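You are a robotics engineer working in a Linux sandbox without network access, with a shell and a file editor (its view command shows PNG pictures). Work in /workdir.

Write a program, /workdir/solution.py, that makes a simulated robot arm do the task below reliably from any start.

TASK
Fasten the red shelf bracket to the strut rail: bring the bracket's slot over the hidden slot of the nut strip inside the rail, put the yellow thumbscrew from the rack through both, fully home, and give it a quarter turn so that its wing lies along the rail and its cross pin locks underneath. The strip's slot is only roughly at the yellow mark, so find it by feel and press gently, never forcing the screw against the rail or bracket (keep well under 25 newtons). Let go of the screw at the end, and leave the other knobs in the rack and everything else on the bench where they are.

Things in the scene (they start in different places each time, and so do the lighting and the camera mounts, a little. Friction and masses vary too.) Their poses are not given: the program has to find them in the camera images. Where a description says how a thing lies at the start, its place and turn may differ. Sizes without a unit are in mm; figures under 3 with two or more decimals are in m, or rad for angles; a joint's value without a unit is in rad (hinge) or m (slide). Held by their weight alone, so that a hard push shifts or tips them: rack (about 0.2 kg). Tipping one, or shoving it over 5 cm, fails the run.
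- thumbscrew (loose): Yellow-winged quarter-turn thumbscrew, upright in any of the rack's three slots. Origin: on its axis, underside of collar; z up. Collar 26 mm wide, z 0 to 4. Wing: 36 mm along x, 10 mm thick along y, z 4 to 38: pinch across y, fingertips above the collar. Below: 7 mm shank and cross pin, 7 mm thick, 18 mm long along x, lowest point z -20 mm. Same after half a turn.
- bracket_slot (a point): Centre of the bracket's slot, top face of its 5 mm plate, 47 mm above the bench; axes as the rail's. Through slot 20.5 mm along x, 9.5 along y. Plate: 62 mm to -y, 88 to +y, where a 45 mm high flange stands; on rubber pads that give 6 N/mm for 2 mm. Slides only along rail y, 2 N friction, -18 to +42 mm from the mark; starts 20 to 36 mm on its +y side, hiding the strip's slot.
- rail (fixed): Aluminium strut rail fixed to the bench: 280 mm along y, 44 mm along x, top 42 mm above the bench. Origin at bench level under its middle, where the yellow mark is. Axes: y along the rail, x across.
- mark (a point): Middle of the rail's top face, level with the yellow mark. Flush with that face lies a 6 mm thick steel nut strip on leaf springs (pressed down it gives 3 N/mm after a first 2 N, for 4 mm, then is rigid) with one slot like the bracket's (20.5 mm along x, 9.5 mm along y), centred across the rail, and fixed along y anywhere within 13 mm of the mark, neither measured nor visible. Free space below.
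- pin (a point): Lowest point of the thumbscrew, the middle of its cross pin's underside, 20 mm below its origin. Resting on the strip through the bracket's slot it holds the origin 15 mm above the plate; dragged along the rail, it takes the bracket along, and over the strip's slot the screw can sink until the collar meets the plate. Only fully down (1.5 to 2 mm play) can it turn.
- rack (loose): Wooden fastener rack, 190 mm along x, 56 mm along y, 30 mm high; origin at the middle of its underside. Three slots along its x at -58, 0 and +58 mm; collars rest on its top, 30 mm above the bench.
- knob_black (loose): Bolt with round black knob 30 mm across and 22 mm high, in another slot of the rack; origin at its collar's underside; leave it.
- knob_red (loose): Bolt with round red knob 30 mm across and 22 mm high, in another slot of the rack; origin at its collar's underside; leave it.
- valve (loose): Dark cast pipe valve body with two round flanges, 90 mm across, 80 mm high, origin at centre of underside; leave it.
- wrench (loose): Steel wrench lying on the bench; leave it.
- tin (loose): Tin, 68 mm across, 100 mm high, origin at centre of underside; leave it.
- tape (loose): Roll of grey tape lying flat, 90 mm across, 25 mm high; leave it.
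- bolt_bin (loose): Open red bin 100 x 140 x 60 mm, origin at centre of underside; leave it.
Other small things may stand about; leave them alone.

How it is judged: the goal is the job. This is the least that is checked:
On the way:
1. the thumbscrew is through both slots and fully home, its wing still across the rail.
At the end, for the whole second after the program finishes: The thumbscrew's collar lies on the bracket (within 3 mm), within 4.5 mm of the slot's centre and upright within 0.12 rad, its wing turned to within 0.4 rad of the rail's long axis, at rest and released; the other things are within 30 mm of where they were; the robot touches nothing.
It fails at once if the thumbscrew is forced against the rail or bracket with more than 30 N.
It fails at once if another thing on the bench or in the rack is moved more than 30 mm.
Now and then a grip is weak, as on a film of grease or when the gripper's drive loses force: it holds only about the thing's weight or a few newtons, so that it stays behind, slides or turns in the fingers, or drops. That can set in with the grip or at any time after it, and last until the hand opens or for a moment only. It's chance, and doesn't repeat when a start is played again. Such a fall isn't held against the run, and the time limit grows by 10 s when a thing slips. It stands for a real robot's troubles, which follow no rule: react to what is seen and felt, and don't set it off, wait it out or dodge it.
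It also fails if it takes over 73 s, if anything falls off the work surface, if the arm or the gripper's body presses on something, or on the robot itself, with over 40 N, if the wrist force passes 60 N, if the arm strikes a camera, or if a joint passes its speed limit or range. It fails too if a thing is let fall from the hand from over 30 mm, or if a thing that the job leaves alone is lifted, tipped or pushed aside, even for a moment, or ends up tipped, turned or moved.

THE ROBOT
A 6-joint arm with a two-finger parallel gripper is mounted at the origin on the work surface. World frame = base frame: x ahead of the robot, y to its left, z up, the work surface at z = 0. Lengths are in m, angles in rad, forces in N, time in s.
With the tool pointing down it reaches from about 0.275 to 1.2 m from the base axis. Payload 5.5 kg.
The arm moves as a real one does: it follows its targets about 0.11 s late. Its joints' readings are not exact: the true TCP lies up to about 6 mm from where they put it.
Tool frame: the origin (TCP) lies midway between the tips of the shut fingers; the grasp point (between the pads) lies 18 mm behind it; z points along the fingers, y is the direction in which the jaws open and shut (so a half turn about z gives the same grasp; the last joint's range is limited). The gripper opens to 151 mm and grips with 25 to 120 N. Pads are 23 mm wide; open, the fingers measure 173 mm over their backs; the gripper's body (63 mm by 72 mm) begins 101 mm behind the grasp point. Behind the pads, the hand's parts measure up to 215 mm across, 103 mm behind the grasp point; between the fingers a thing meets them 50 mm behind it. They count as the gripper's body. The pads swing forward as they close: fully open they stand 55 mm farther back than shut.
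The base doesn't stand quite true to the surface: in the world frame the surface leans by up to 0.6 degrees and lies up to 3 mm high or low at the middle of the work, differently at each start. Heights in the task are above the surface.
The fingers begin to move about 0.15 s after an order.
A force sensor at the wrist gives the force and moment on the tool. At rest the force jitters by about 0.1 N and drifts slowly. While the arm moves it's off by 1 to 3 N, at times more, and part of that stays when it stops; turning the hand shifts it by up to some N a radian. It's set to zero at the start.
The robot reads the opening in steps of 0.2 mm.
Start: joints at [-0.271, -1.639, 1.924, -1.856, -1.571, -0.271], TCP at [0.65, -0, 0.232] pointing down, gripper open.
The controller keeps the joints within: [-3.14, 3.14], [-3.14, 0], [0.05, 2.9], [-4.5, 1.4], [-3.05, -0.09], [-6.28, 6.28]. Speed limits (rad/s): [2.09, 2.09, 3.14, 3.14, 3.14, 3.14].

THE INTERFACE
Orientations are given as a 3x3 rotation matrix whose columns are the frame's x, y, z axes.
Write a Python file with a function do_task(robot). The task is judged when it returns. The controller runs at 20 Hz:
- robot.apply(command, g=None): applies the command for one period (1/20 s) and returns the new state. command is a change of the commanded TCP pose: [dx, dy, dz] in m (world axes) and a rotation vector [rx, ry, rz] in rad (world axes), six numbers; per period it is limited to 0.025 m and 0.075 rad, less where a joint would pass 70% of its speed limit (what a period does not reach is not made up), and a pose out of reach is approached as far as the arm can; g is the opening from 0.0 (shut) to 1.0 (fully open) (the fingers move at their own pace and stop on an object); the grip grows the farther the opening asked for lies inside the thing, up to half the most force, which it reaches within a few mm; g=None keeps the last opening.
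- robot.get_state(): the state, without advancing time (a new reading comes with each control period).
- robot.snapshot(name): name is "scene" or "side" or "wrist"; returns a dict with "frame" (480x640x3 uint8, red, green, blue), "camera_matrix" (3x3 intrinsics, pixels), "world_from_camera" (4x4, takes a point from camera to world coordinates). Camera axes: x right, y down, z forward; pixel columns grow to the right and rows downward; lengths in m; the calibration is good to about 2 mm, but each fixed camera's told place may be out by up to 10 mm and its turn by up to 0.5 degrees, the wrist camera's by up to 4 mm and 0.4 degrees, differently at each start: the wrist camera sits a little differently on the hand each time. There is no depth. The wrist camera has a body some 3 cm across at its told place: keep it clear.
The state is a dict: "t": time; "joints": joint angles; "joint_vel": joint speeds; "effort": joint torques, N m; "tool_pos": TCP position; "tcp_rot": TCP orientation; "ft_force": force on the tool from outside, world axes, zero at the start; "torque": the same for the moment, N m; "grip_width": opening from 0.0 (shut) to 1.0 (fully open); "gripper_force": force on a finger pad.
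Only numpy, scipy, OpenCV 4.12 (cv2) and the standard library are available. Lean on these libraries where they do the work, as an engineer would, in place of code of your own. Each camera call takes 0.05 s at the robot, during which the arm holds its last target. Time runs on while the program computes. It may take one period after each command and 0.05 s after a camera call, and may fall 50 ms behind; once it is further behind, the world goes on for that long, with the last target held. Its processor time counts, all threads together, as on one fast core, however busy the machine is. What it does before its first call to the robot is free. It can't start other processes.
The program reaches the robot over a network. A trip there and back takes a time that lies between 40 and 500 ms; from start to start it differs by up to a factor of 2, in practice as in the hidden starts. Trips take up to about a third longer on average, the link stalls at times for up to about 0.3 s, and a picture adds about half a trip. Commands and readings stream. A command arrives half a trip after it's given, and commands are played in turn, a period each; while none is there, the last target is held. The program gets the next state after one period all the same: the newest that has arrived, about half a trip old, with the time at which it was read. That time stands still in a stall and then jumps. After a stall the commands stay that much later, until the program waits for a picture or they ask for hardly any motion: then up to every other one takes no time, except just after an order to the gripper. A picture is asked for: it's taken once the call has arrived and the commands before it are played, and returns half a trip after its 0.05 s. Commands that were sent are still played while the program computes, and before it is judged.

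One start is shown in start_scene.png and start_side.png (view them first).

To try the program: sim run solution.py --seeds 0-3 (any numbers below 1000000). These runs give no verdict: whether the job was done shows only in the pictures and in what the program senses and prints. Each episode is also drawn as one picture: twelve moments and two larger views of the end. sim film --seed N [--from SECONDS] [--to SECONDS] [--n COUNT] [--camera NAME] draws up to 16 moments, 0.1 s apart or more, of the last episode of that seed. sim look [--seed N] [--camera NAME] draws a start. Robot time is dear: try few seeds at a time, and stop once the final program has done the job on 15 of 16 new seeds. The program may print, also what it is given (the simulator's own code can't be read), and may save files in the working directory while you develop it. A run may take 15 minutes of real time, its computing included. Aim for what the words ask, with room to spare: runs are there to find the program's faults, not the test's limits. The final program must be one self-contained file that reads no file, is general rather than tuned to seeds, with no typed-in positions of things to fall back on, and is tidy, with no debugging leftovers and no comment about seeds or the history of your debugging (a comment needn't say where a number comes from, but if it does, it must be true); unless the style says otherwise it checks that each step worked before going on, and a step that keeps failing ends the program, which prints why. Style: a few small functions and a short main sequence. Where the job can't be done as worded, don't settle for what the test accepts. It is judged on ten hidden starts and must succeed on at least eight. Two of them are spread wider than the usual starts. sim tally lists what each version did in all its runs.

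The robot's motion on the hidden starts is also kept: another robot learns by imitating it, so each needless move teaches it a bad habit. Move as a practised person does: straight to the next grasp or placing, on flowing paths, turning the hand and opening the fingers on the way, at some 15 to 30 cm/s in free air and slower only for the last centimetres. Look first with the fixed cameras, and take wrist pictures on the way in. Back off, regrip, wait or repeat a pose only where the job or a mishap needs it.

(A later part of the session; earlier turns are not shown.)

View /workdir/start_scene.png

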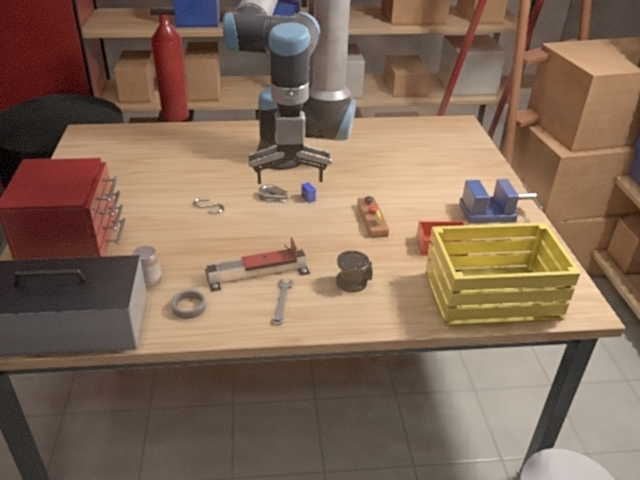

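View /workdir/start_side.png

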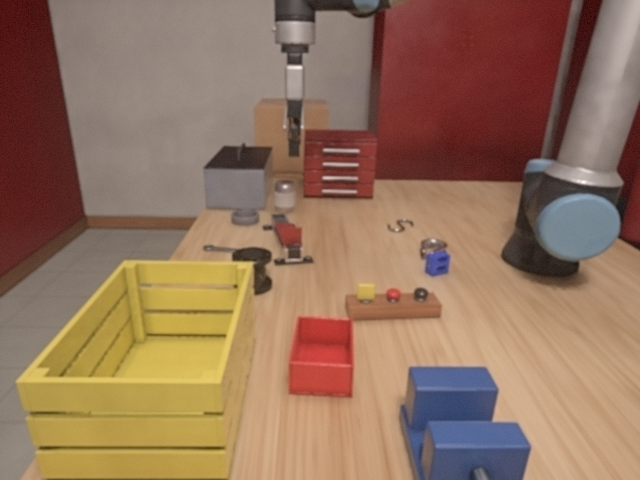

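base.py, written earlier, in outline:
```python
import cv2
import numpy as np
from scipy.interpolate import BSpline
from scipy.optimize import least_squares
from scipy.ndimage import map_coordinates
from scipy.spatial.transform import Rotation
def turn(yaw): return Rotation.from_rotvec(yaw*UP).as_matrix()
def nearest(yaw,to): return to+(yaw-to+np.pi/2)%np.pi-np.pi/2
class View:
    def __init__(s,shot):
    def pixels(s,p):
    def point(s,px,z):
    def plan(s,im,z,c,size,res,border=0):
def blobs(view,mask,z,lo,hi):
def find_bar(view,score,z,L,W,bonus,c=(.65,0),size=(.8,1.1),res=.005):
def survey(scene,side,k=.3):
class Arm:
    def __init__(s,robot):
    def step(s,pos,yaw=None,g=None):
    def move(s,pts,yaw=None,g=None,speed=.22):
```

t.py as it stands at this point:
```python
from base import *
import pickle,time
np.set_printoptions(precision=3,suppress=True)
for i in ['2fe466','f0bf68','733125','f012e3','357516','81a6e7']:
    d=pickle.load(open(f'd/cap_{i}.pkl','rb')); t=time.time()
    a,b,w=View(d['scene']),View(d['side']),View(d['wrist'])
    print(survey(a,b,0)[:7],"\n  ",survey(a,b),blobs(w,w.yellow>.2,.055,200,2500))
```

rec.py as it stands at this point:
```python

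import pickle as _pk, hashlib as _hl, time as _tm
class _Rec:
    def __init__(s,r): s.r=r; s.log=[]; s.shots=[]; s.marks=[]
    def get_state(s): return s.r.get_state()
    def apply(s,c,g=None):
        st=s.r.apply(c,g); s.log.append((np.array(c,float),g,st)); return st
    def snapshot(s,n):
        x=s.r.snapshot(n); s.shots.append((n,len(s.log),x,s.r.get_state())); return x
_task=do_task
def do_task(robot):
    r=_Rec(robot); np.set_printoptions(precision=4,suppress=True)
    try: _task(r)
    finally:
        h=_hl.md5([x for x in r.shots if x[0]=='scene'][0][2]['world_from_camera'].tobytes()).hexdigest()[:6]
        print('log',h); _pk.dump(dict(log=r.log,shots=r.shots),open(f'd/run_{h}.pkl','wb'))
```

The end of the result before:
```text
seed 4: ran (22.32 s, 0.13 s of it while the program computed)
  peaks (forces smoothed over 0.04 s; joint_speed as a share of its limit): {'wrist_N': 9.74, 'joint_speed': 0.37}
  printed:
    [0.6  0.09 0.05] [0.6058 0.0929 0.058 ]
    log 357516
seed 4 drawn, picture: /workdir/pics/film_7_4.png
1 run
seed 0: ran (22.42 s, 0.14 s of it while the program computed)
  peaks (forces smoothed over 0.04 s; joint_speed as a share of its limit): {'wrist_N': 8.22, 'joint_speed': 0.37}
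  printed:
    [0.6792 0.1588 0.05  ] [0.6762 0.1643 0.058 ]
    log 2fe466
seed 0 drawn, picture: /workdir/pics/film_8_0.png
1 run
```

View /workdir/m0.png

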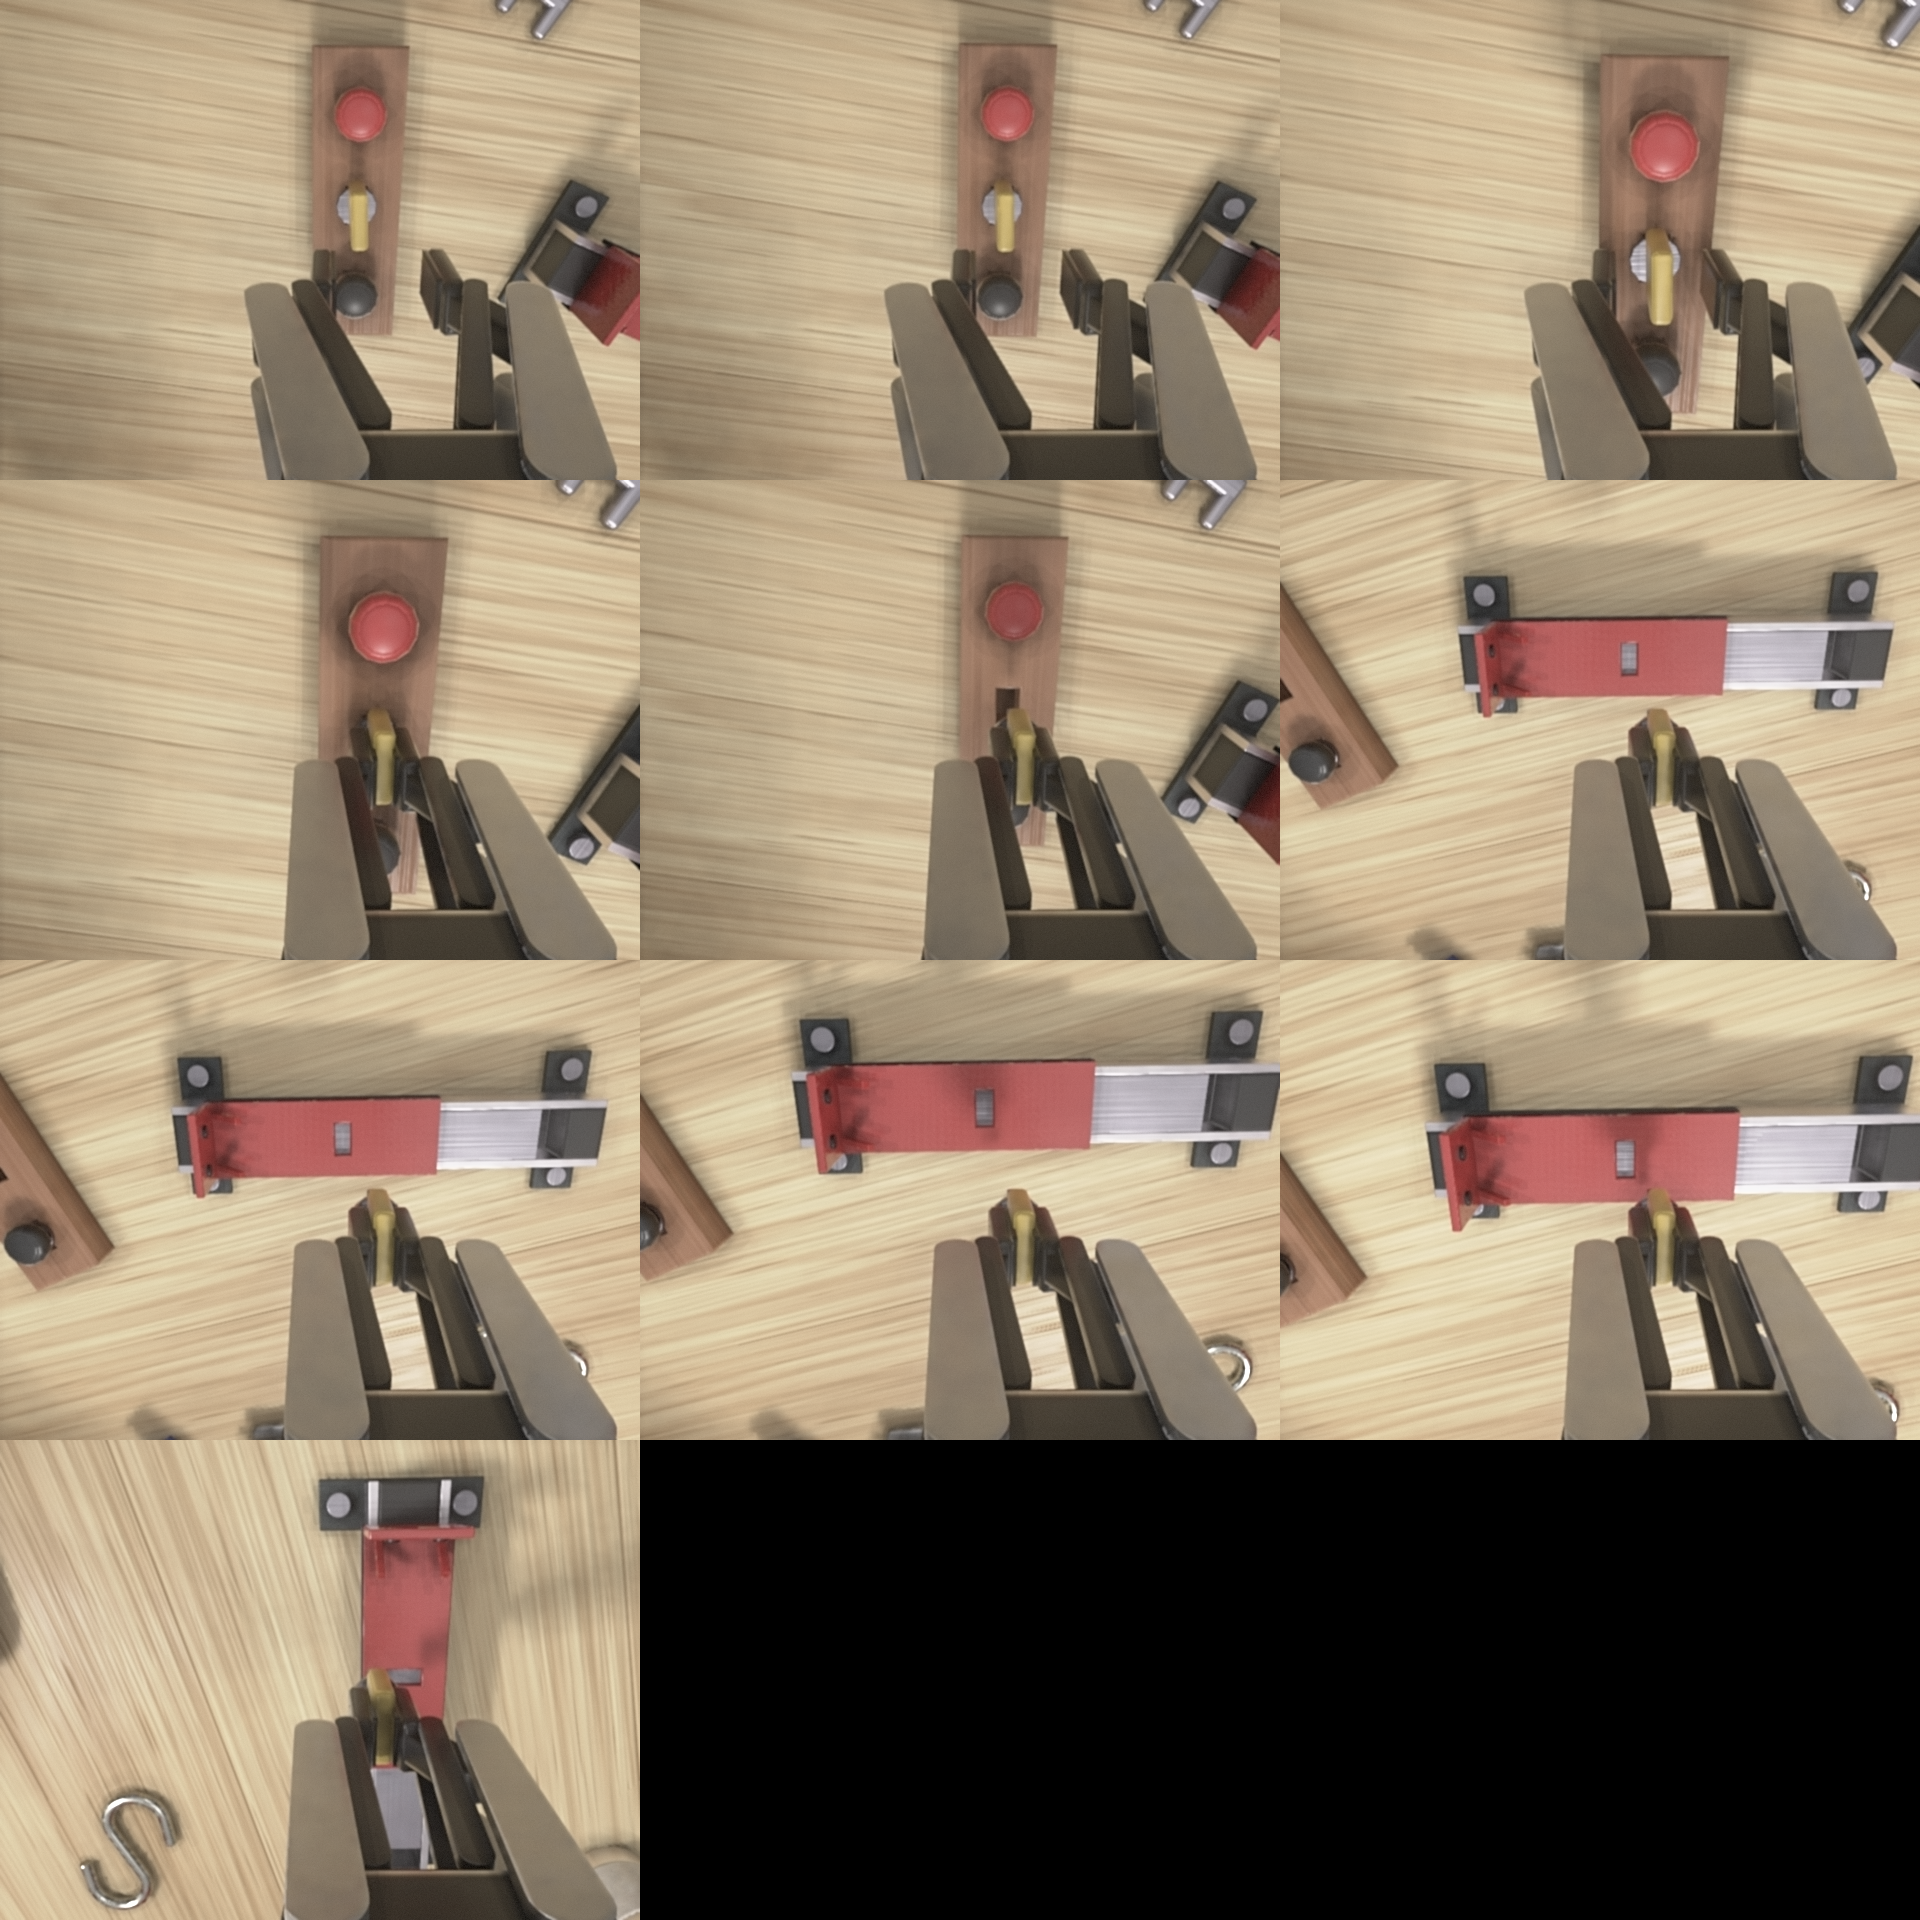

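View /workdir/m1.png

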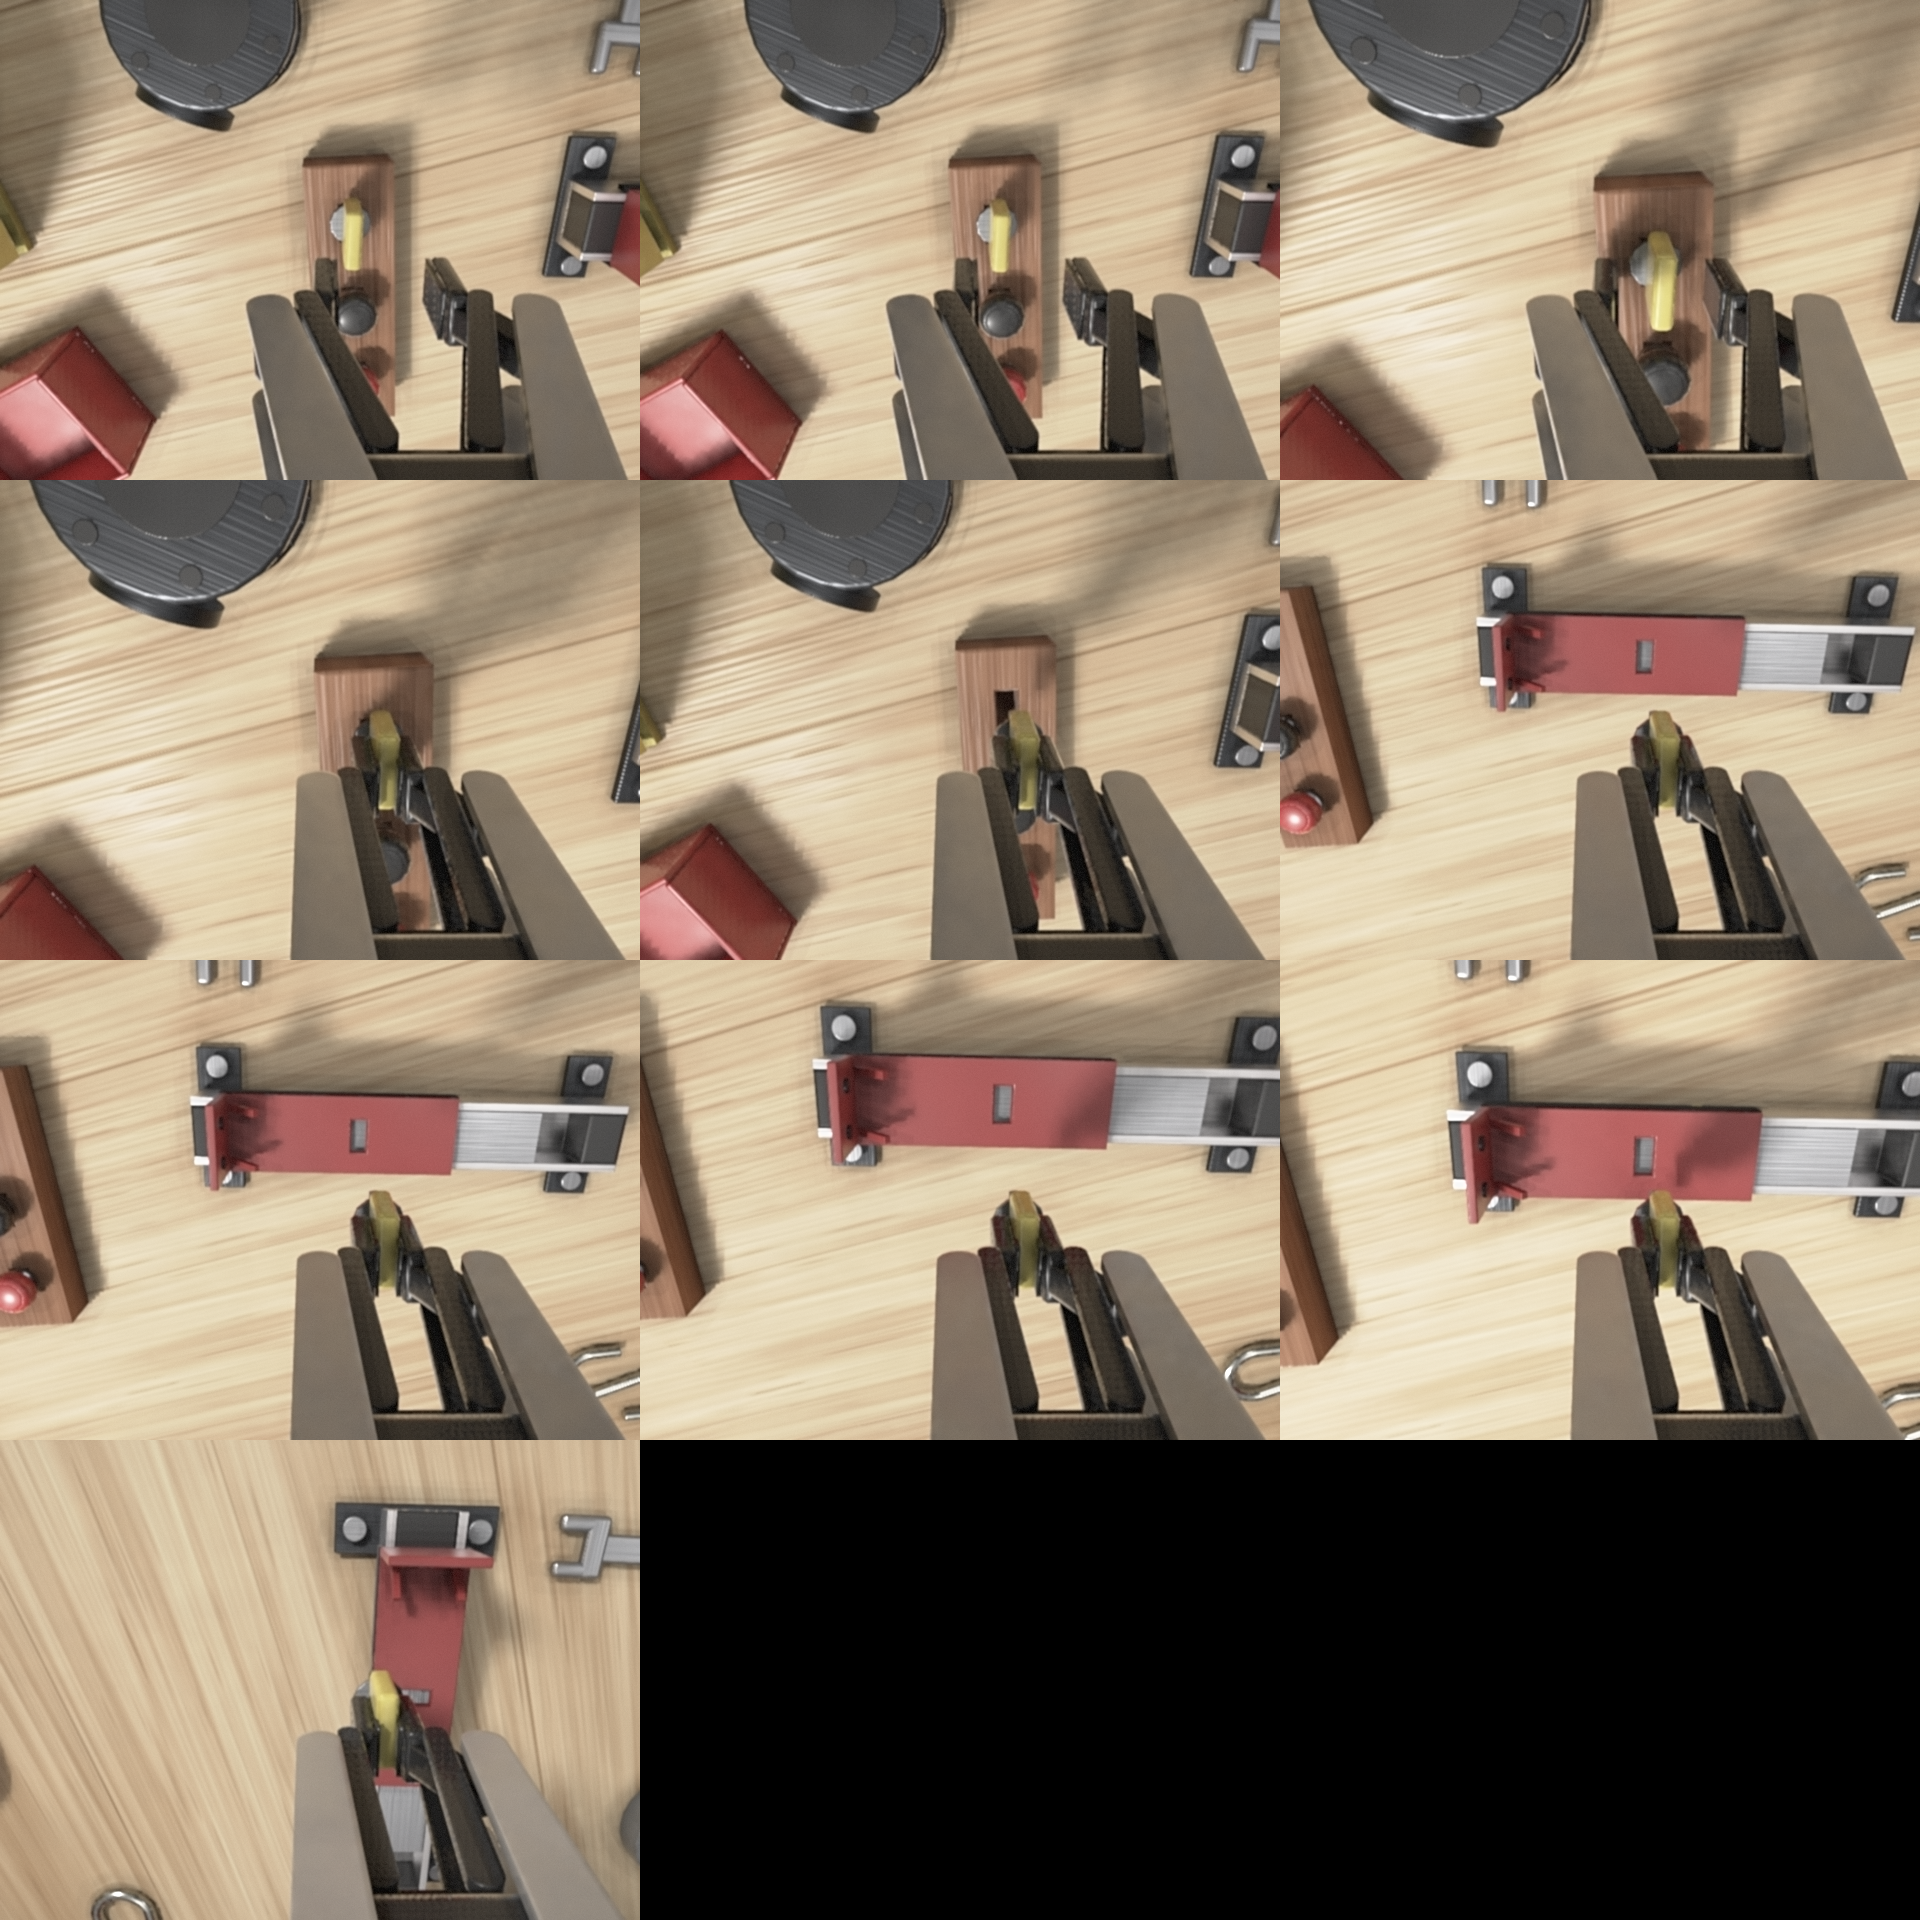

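```bash
cd /workdir; cat > z.py <<'E'
import pickle,cv2,numpy as np
rows=[]
for h in ['357516','2fe466']:
    d=pickle.load(open(f'd/run_{h}.pkl','rb'))
    w=[x for x in d['shots'] if x[0]=='wrist']
    rows.append(np.hstack([cv2.resize(w[i][2]['frame'][170:350,a:b,::-1],None,fx=5,fy=5,interpolation=cv2.INTER_CUBIC) for i,a,b in((1,295,485),(8,325,445),(5,335,425))]))
    for x in w[:4]:
        s=x[3]; print(x[1],s['t'],s['tool_pos'],s['grip_width']*151,s['gripper_force'],(s['tcp_rot'].T@(x[2]['world_from_camera'][:3,3]-s['tool_pos'])).round(5))
cv2.imwrite('m0.png',np.vstack(rows))
E
python3 z.py; python3 -c "import matplotlib; print(1)"
cat > plot.py <<'E'
import pickle,sys,cv2,numpy as np
from scipy.spatial.transform import Rotation as R
def load(h):
    d=pickle.load(open(f'd/run_{h}.pkl','rb')); L=d['log']
    g=lambda k:np.array([l[2][k] for l in L])
    return d,g('t'),g('tool_pos'),g('ft_force'),g('torque'),g('tcp_rot'),g('grip_width'),g('gripper_force'),np.array([.65,0,.232])+np.cumsum([l[0][:3] for l in L],0)
def panel(t,ys,name,W=1800,H=260):
    im=np.full((H,W,3),255,np.uint8); ys=np.atleast_2d(ys); lo,hi=ys.min(),ys.max()+1e-6
    X=lambda v:(60+(v-t[0])/(t[-1]-t[0])*(W-70)); Y=lambda v:H-15-(v-lo)/(hi-lo)*(H-30)
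    for v in np.arange(np.ceil(t[0]),t[-1]): cv2.line(im,(int(X(v)),0),(int(X(v)),H),(225,)*3); cv2.putText(im,'%d'%v,(int(X(v)),H-2),0,.4,0)
    for v in np.linspace(lo,hi,6): cv2.line(im,(60,int(Y(v))),(W,int(Y(v))),(225,)*3); cv2.putText(im,'%.2f'%v,(0,int(Y(v))),0,.45,0)
    for y,c in zip(ys,[(0,0,255),(0,160,0),(255,0,0),(0,0,0)]): cv2.polylines(im,[np.c_[X(t),Y(y)].astype(np.int32)],False,c,1,cv2.LINE_AA)
    cv2.putText(im,name,(70,18),0,.6,0); return im
if __name__=='__main__':
    d,t,p,f,m,r,w,gf,c=load(sys.argv[1]); a,b=(float(sys.argv[2]),float(sys.argv[3])) if len(sys.argv)>2 else (0,999)
    k=(t>=a)&(t<=b); yaw=np.unwrap(np.arctan2(r[:,1,0],r[:,0,0])); Q=R.from_rotvec([0,0,yaw[k][0]]).as_matrix()
    cv2.imwrite('p.png',np.vstack([panel(t[k],((p[k]-p[k][0])@Q)[:,:2].T*1e3,'xy'),panel(t[k],[p[k,2]*1e3,c[k,2]*1e3],'z, cmd'),panel(t[k],(f[k]@Q).T,'F',H=420),panel(t[k],(m[k]@Q).T,'M'),panel(t[k],yaw[k],'yaw',H=120),panel(t[k],[np.minimum(w[k]*151,50),gf[k]],'grip',H=200)]))
E
python3 plot.py 357516
```

View /workdir/m0.png

View /workdir/p.png

```text
20 1.575 [0.6000402  0.0894209  0.12059125] 40.88214854111406 0.0 [ 0.09645 -0.02021 -0.22697]
30 2.2333 [0.60000392 0.08999787 0.12000705] 40.88214854111406 0.0 [ 0.09534 -0.02336 -0.22379]
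57 3.7417 [0.60584346 0.09291146 0.04600064] 40.88214854111406 0.0 [ 0.09533 -0.02336 -0.22378]
81 5.0917 [0.6064011  0.09283446 0.04651232] 6.853076923076923 60.661869049072266 [ 0.09534 -0.02336 -0.22379]
24 1.75 [0.67881893 0.1579966  0.12036791] 40.88214854111406 0.0 [ 0.09549 -0.02071 -0.22602]
34 2.3917 [0.67921478 0.15877389 0.12000645] 40.88214854111406 0.0 [ 0.09533 -0.02337 -0.22379]
61 3.8833 [0.67621492 0.16427153 0.04599411] 40.88214854111406 0.0 [ 0.09534 -0.02336 -0.22378]
85 5.2333 [0.67666627 0.16427042 0.04645872] 7.089389920424404 60.19707912331796 [ 0.09534 -0.02336 -0.2238 ]
Traceback (most recent call last):
  File "<string>", line 1, in <module>
    import matplotlib; print(1)
    ^^^^^^^^^^^^^^^^^
ModuleNotFoundError: No module named 'matplotlib'
```

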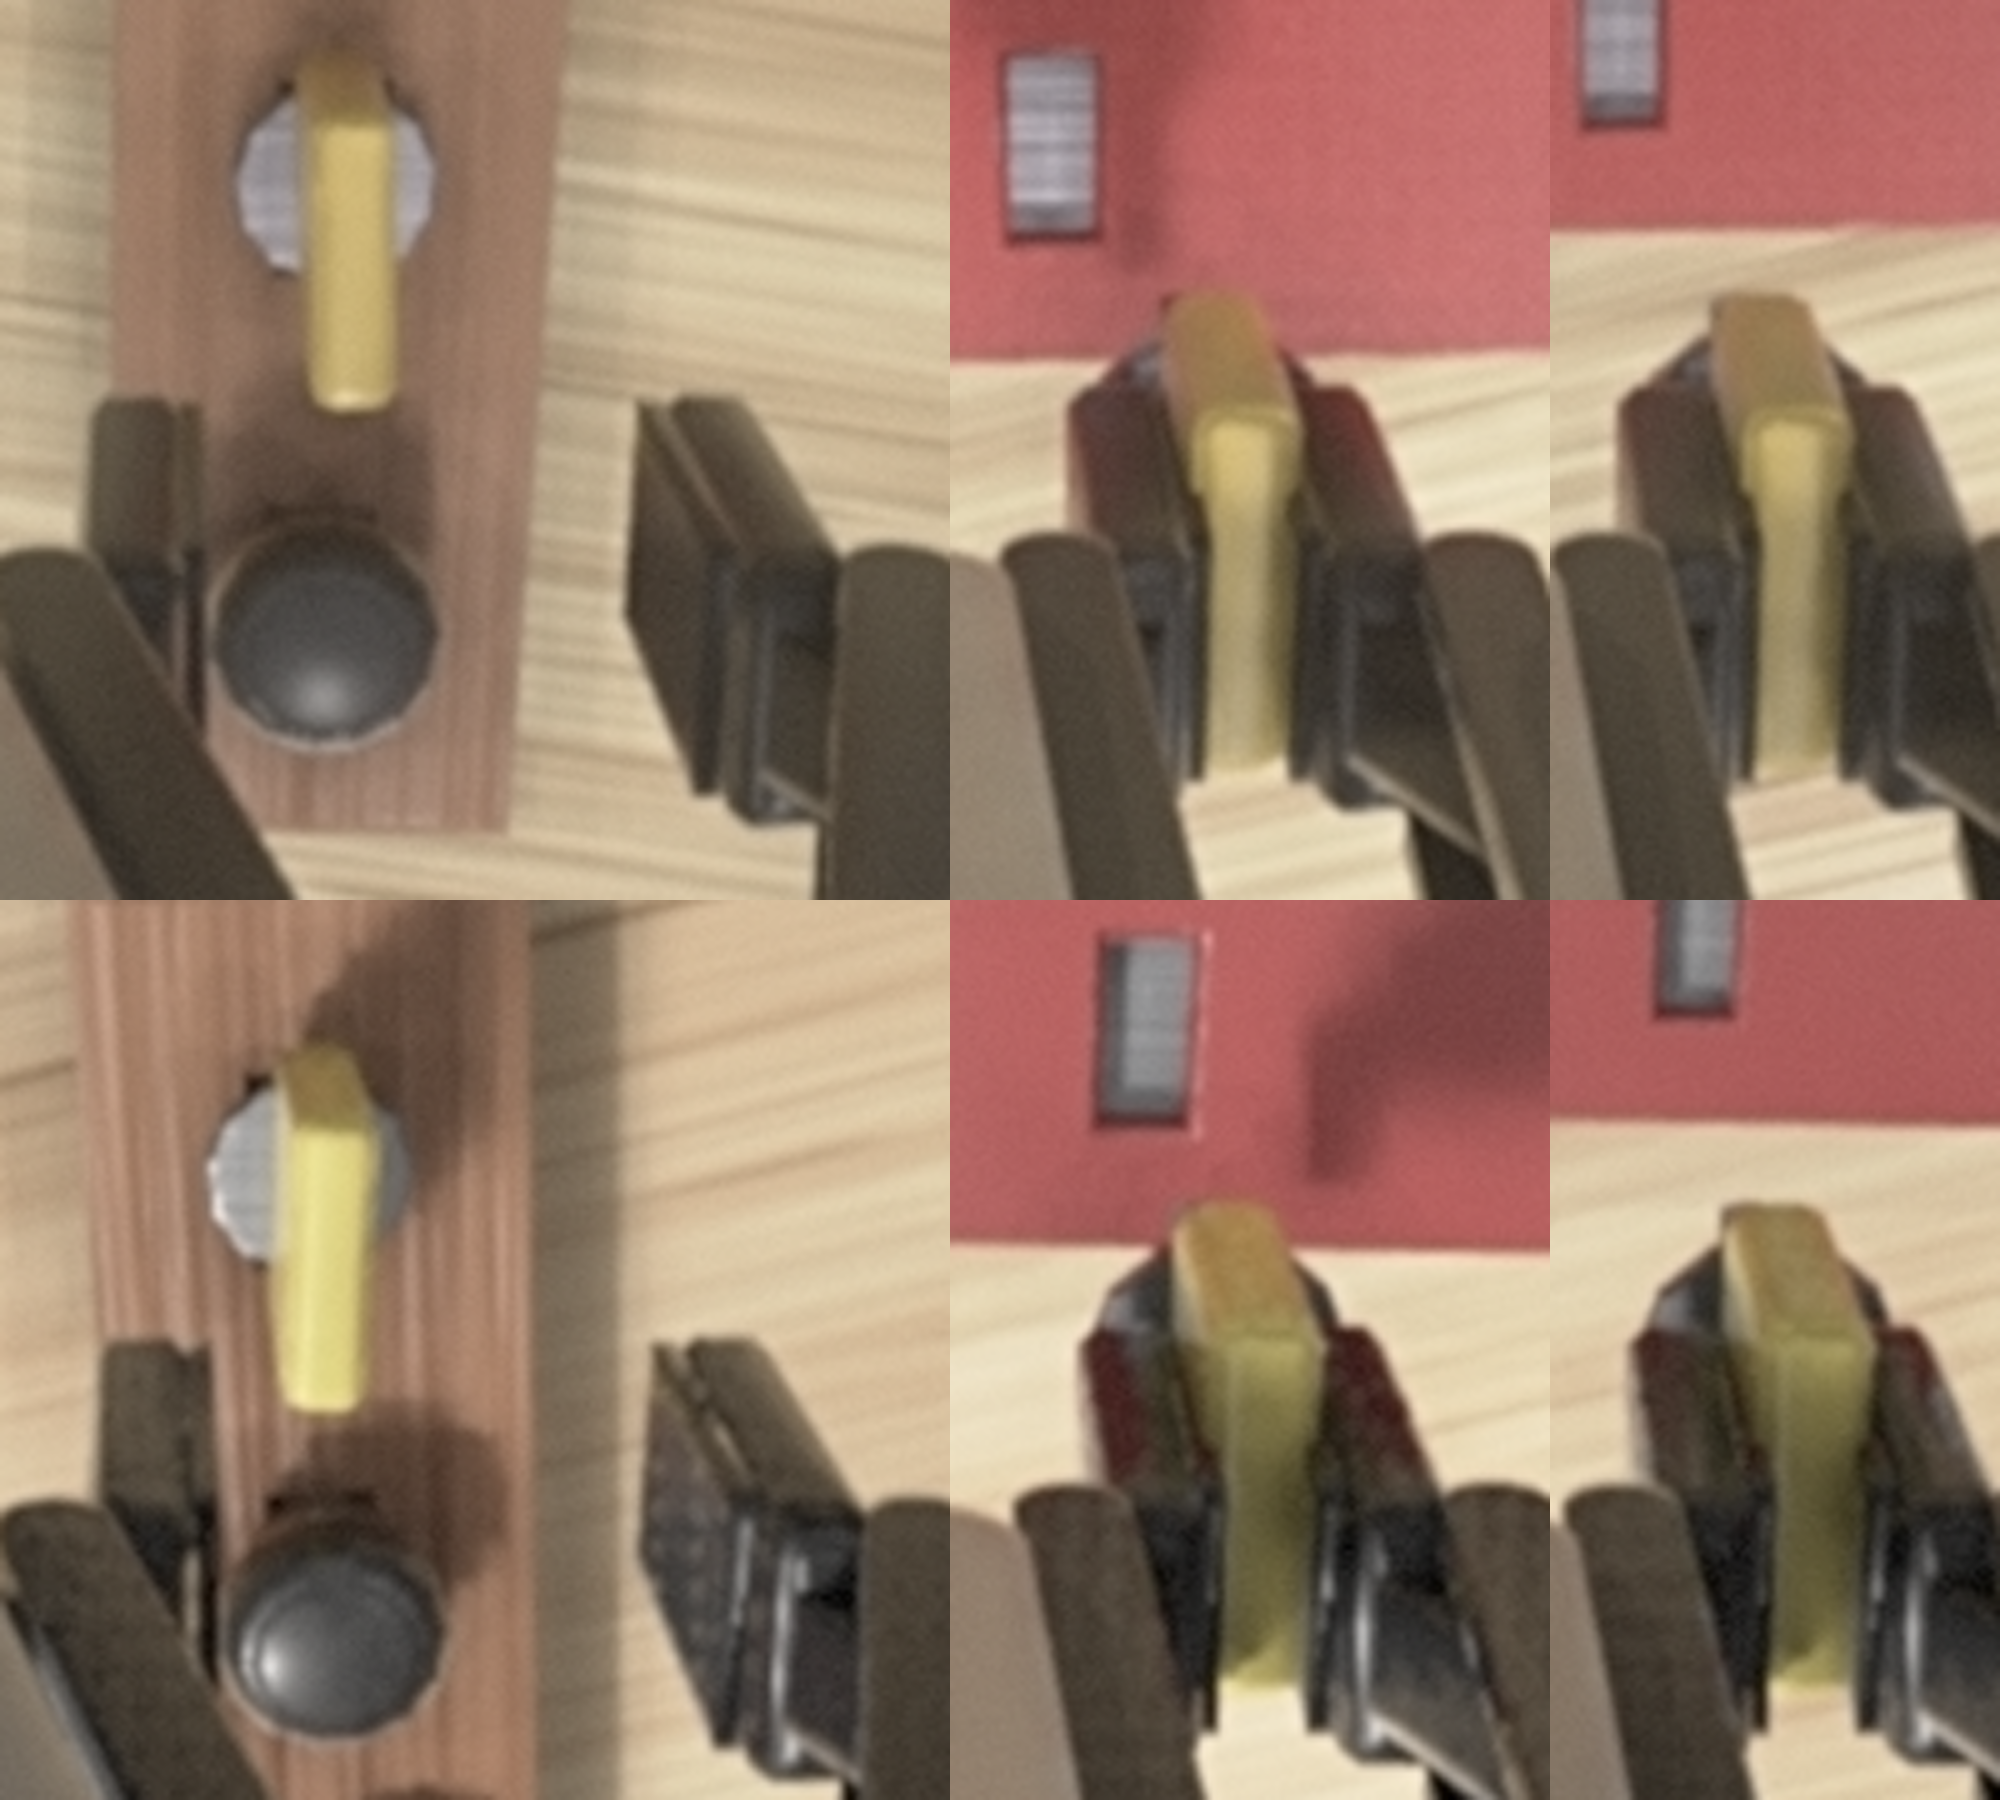

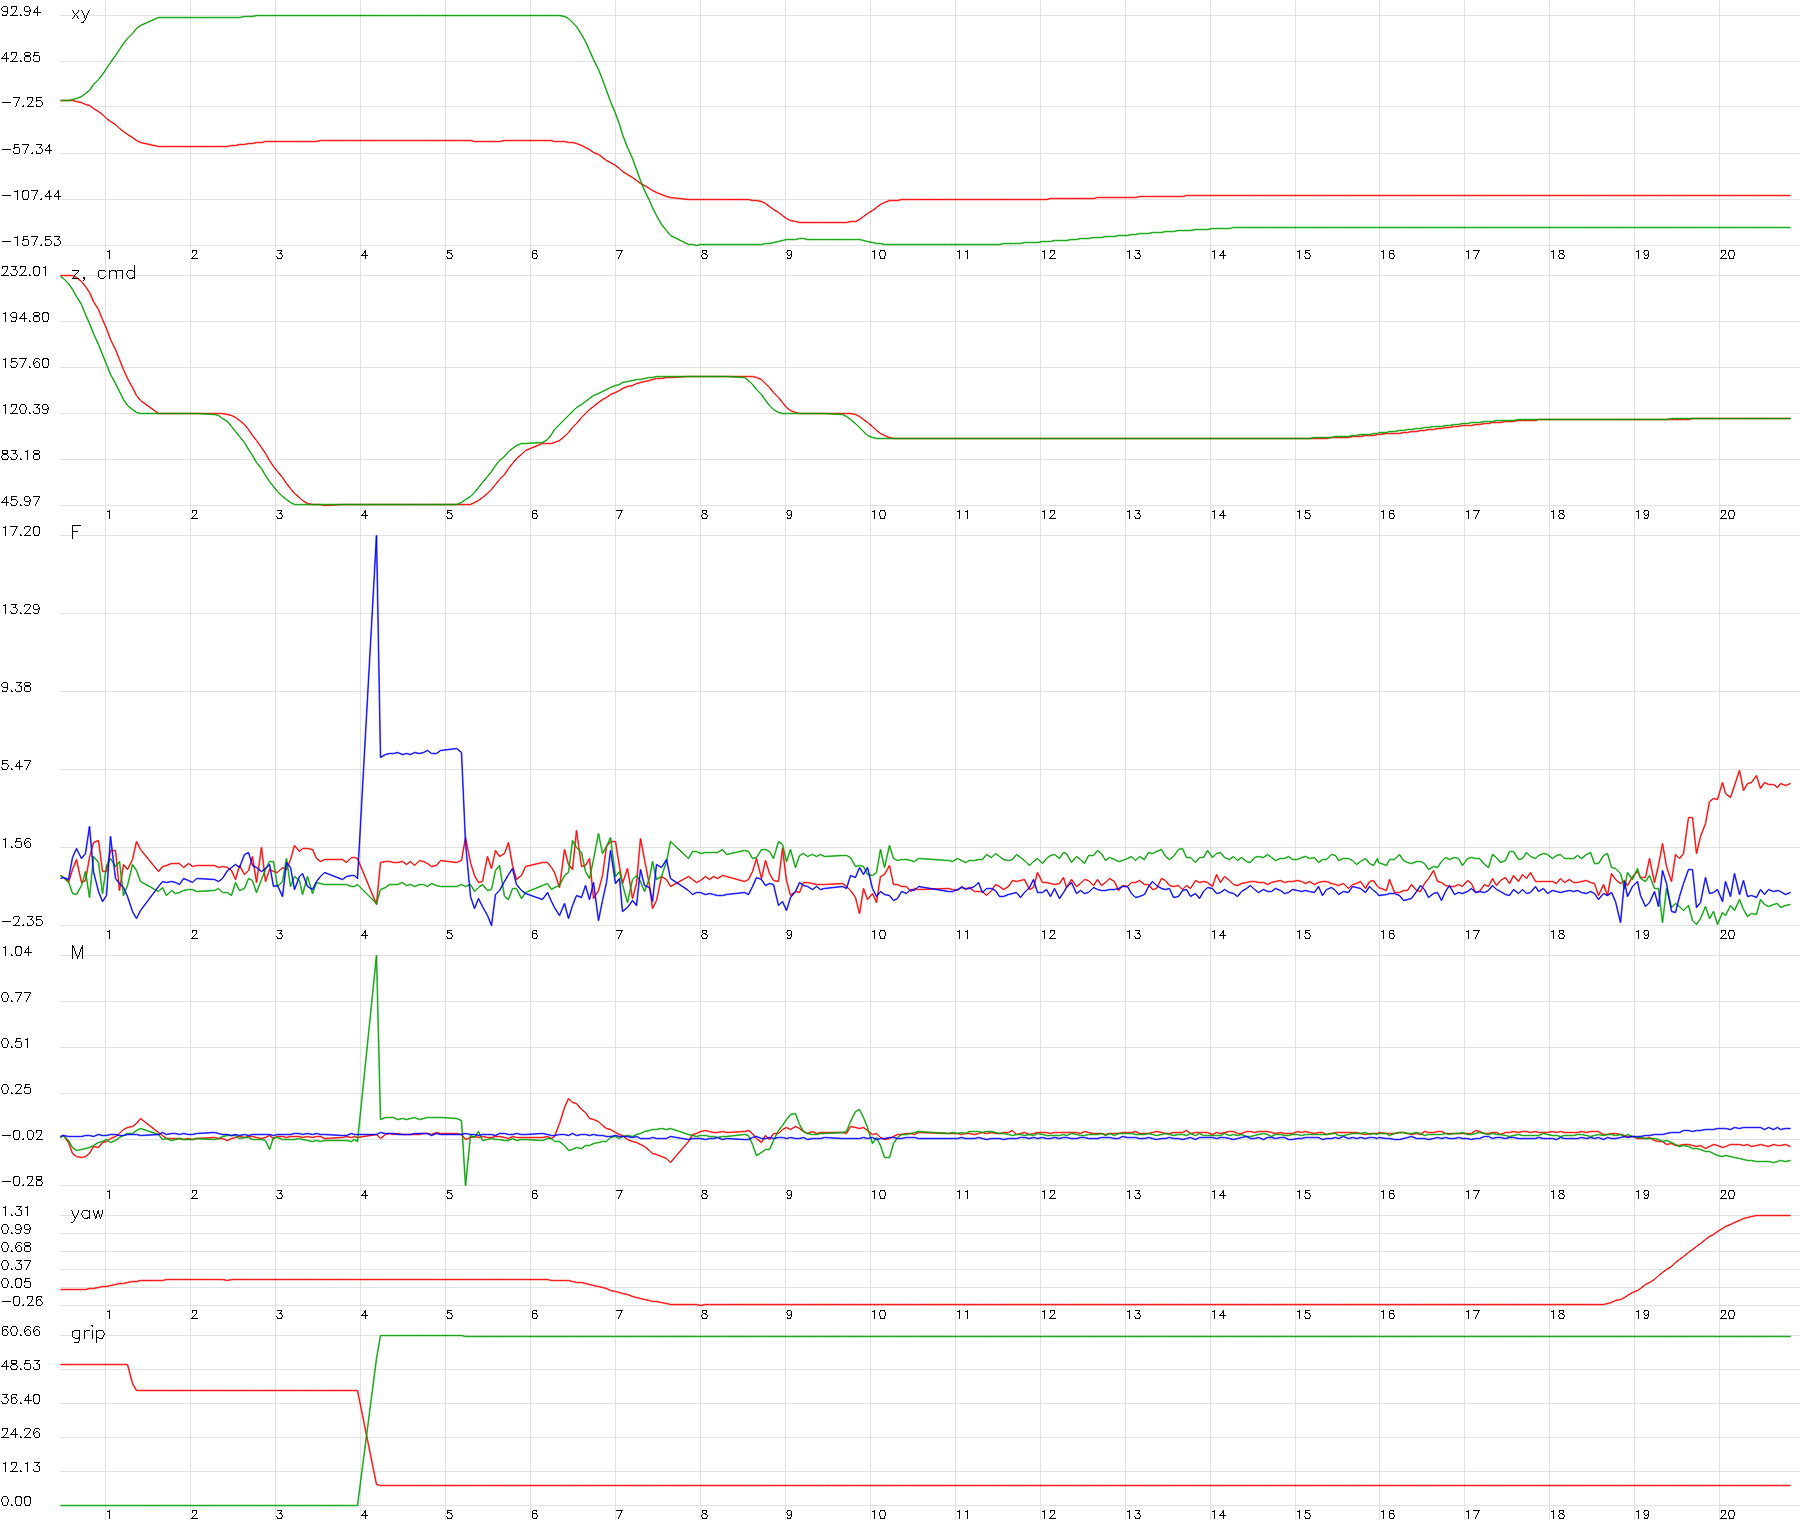

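```bash
cd /workdir; cat > fit.py <<'E'
from base import *
import pickle
np.set_printoptions(precision=2,suppress=True,linewidth=170)
MOUNT=None
def proj(P,p):
    q=p@P[:,:3].T+P[:,3]; return q[...,:2]/q[...,2:]
def samples(segs,step=2.):
    pts,dirs=[],[]
    for a,b in np.array(segs,float):
        n=max(int(np.linalg.norm(b-a)/step),2)
        pts.append(a+np.outer((np.arange(n)+.5)/n,b-a)); dirs.append(np.tile((b-a)/np.linalg.norm(b-a),(n,1)))
    return np.vstack(pts)/1e3,np.vstack(dirs)/1e3
def slopes(img,px,nrm,reach):
    s=np.arange(-reach,reach+.01,.25); at=px[:,None]+s[:,None]*nrm[:,None]
    f=lambda o:map_coordinates(img,(at+o*nrm[:,None]).T[::-1],order=1,mode='nearest').T
    return s,f(-.75)-f(.75)
def snap(img,px,nrm,reach):
    s,g=slopes(img,px,nrm,reach)
    pk=g.max(1); near=abs(s-s[g.argmax(1)][:,None])<=1.5
    w=np.clip(g-.6*pk[:,None],0,None)*near+1e-9
    return (w@s)/w.sum(1),pk
def fit(img,model,x,prior,floor,reaches=(8,4,3),dbg=None):
    """model(x) -> pixels, pixels a bit farther along"""
    x0=np.array(x,float);x=x0
    for reach in reaches:
        px,ahead=model(x); t=ahead-px; t/=np.linalg.norm(t,axis=1)[:,None]; nrm=np.c_[t[:,1],-t[:,0]]
        off,pk=snap(img,px,nrm,reach); ok=pk>floor; seen=px+off[:,None]*nrm
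        r=least_squares(lambda v:np.r_[((model(v)[0]-seen)*nrm).sum(1)[ok],(v-x0)/prior],x,loss='cauchy',f_scale=reach/6,x_scale=prior); x=r.x
    res=((model(x)[0]-seen)*nrm).sum(1)
    if dbg is not None: dbg.append((model(x)[0],seen,ok,res))
    return x,np.mean(ok&(abs(res)<1))
def draw(rgb,dbg,m=15,z=5):
    px,seen,ok,res=dbg[-1]; lo=np.maximum(px.min(0)-m,0).astype(int); hi=(px.max(0)+m).astype(int)
    im=cv2.resize(rgb[lo[1]:hi[1],lo[0]:hi[0],::-1].astype(np.uint8),None,fx=z,fy=z,interpolation=cv2.INTER_CUBIC)
    for a,b,o in zip(px,seen,ok):
        cv2.circle(im,((a-lo+.5)*z).astype(int),1,(255,0,0),-1)
        if o: cv2.circle(im,((b-lo+.5)*z).astype(int),1,(0,255,0),-1)
    return im
def sheet(ims,name,W=1900):
    out=np.zeros((4000,W,3),np.uint8);x=y=h=0
    for im in ims:
        im=im[:,:W]
        if x+im.shape[1]>W:x=0;y+=h;h=0
        out[y:y+im.shape[0],x:x+im.shape[1]]=im;x+=im.shape[1];h=max(h,im.shape[0])
    cv2.imwrite(name,out[:y+h])
d0=pickle.load(open('d/cap_2fe466.pkl','rb'))
T=np.eye(4);T[:3,:3]=d0['s']['tcp_rot'];T[:3,3]=d0['s']['tool_pos']
MOUNT=np.linalg.inv(T)@d0['wrist']['world_from_camera']; K=d0['wrist']['camera_matrix']
PT=K@np.linalg.inv(MOUNT)[:3]
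E
cat > t.py <<'E'
from fit import *
print(MOUNT.round(5))
for w,b in((40.9,0),(151,55)):
  print(proj(PT,np.array([[11.5,w/2,-b],[-11.5,w/2,-b],[-11.5,w/2,-b-36],[11.5,-w/2,-b],[-11.5,-w/2,-b]])/1e3))
ims=[]
for i in ['2fe466','357516','733125']:
    f=pickle.load(open(f'd/cap_{i}.pkl','rb'))['wrist']['frame'][...,::-1]
    ims.append(cv2.resize(np.hstack([f[280:400,110:220],f[280:400,560:640]]),None,fx=5,fy=5,interpolation=cv2.INTER_CUBIC))
sheet(ims,'m0.png')
E
python3 t.py
```

View /workdir/m0.png

```text
[[-0.   -0.94 -0.35  0.1 ]
 [ 1.   -0.    0.   -0.02]
 [-0.   -0.35  0.94 -0.22]
 [ 0.    0.    0.    1.  ]]
[[421.3  248.51]
 [418.29 292.7 ]
 [432.52 329.68]
 [334.56 248.56]
 [334.38 292.74]]
[[595.66 300.59]
 [584.68 354.27]
 [638.1  415.85]
 [187.45 300.8 ]
 [193.28 354.48]]
```

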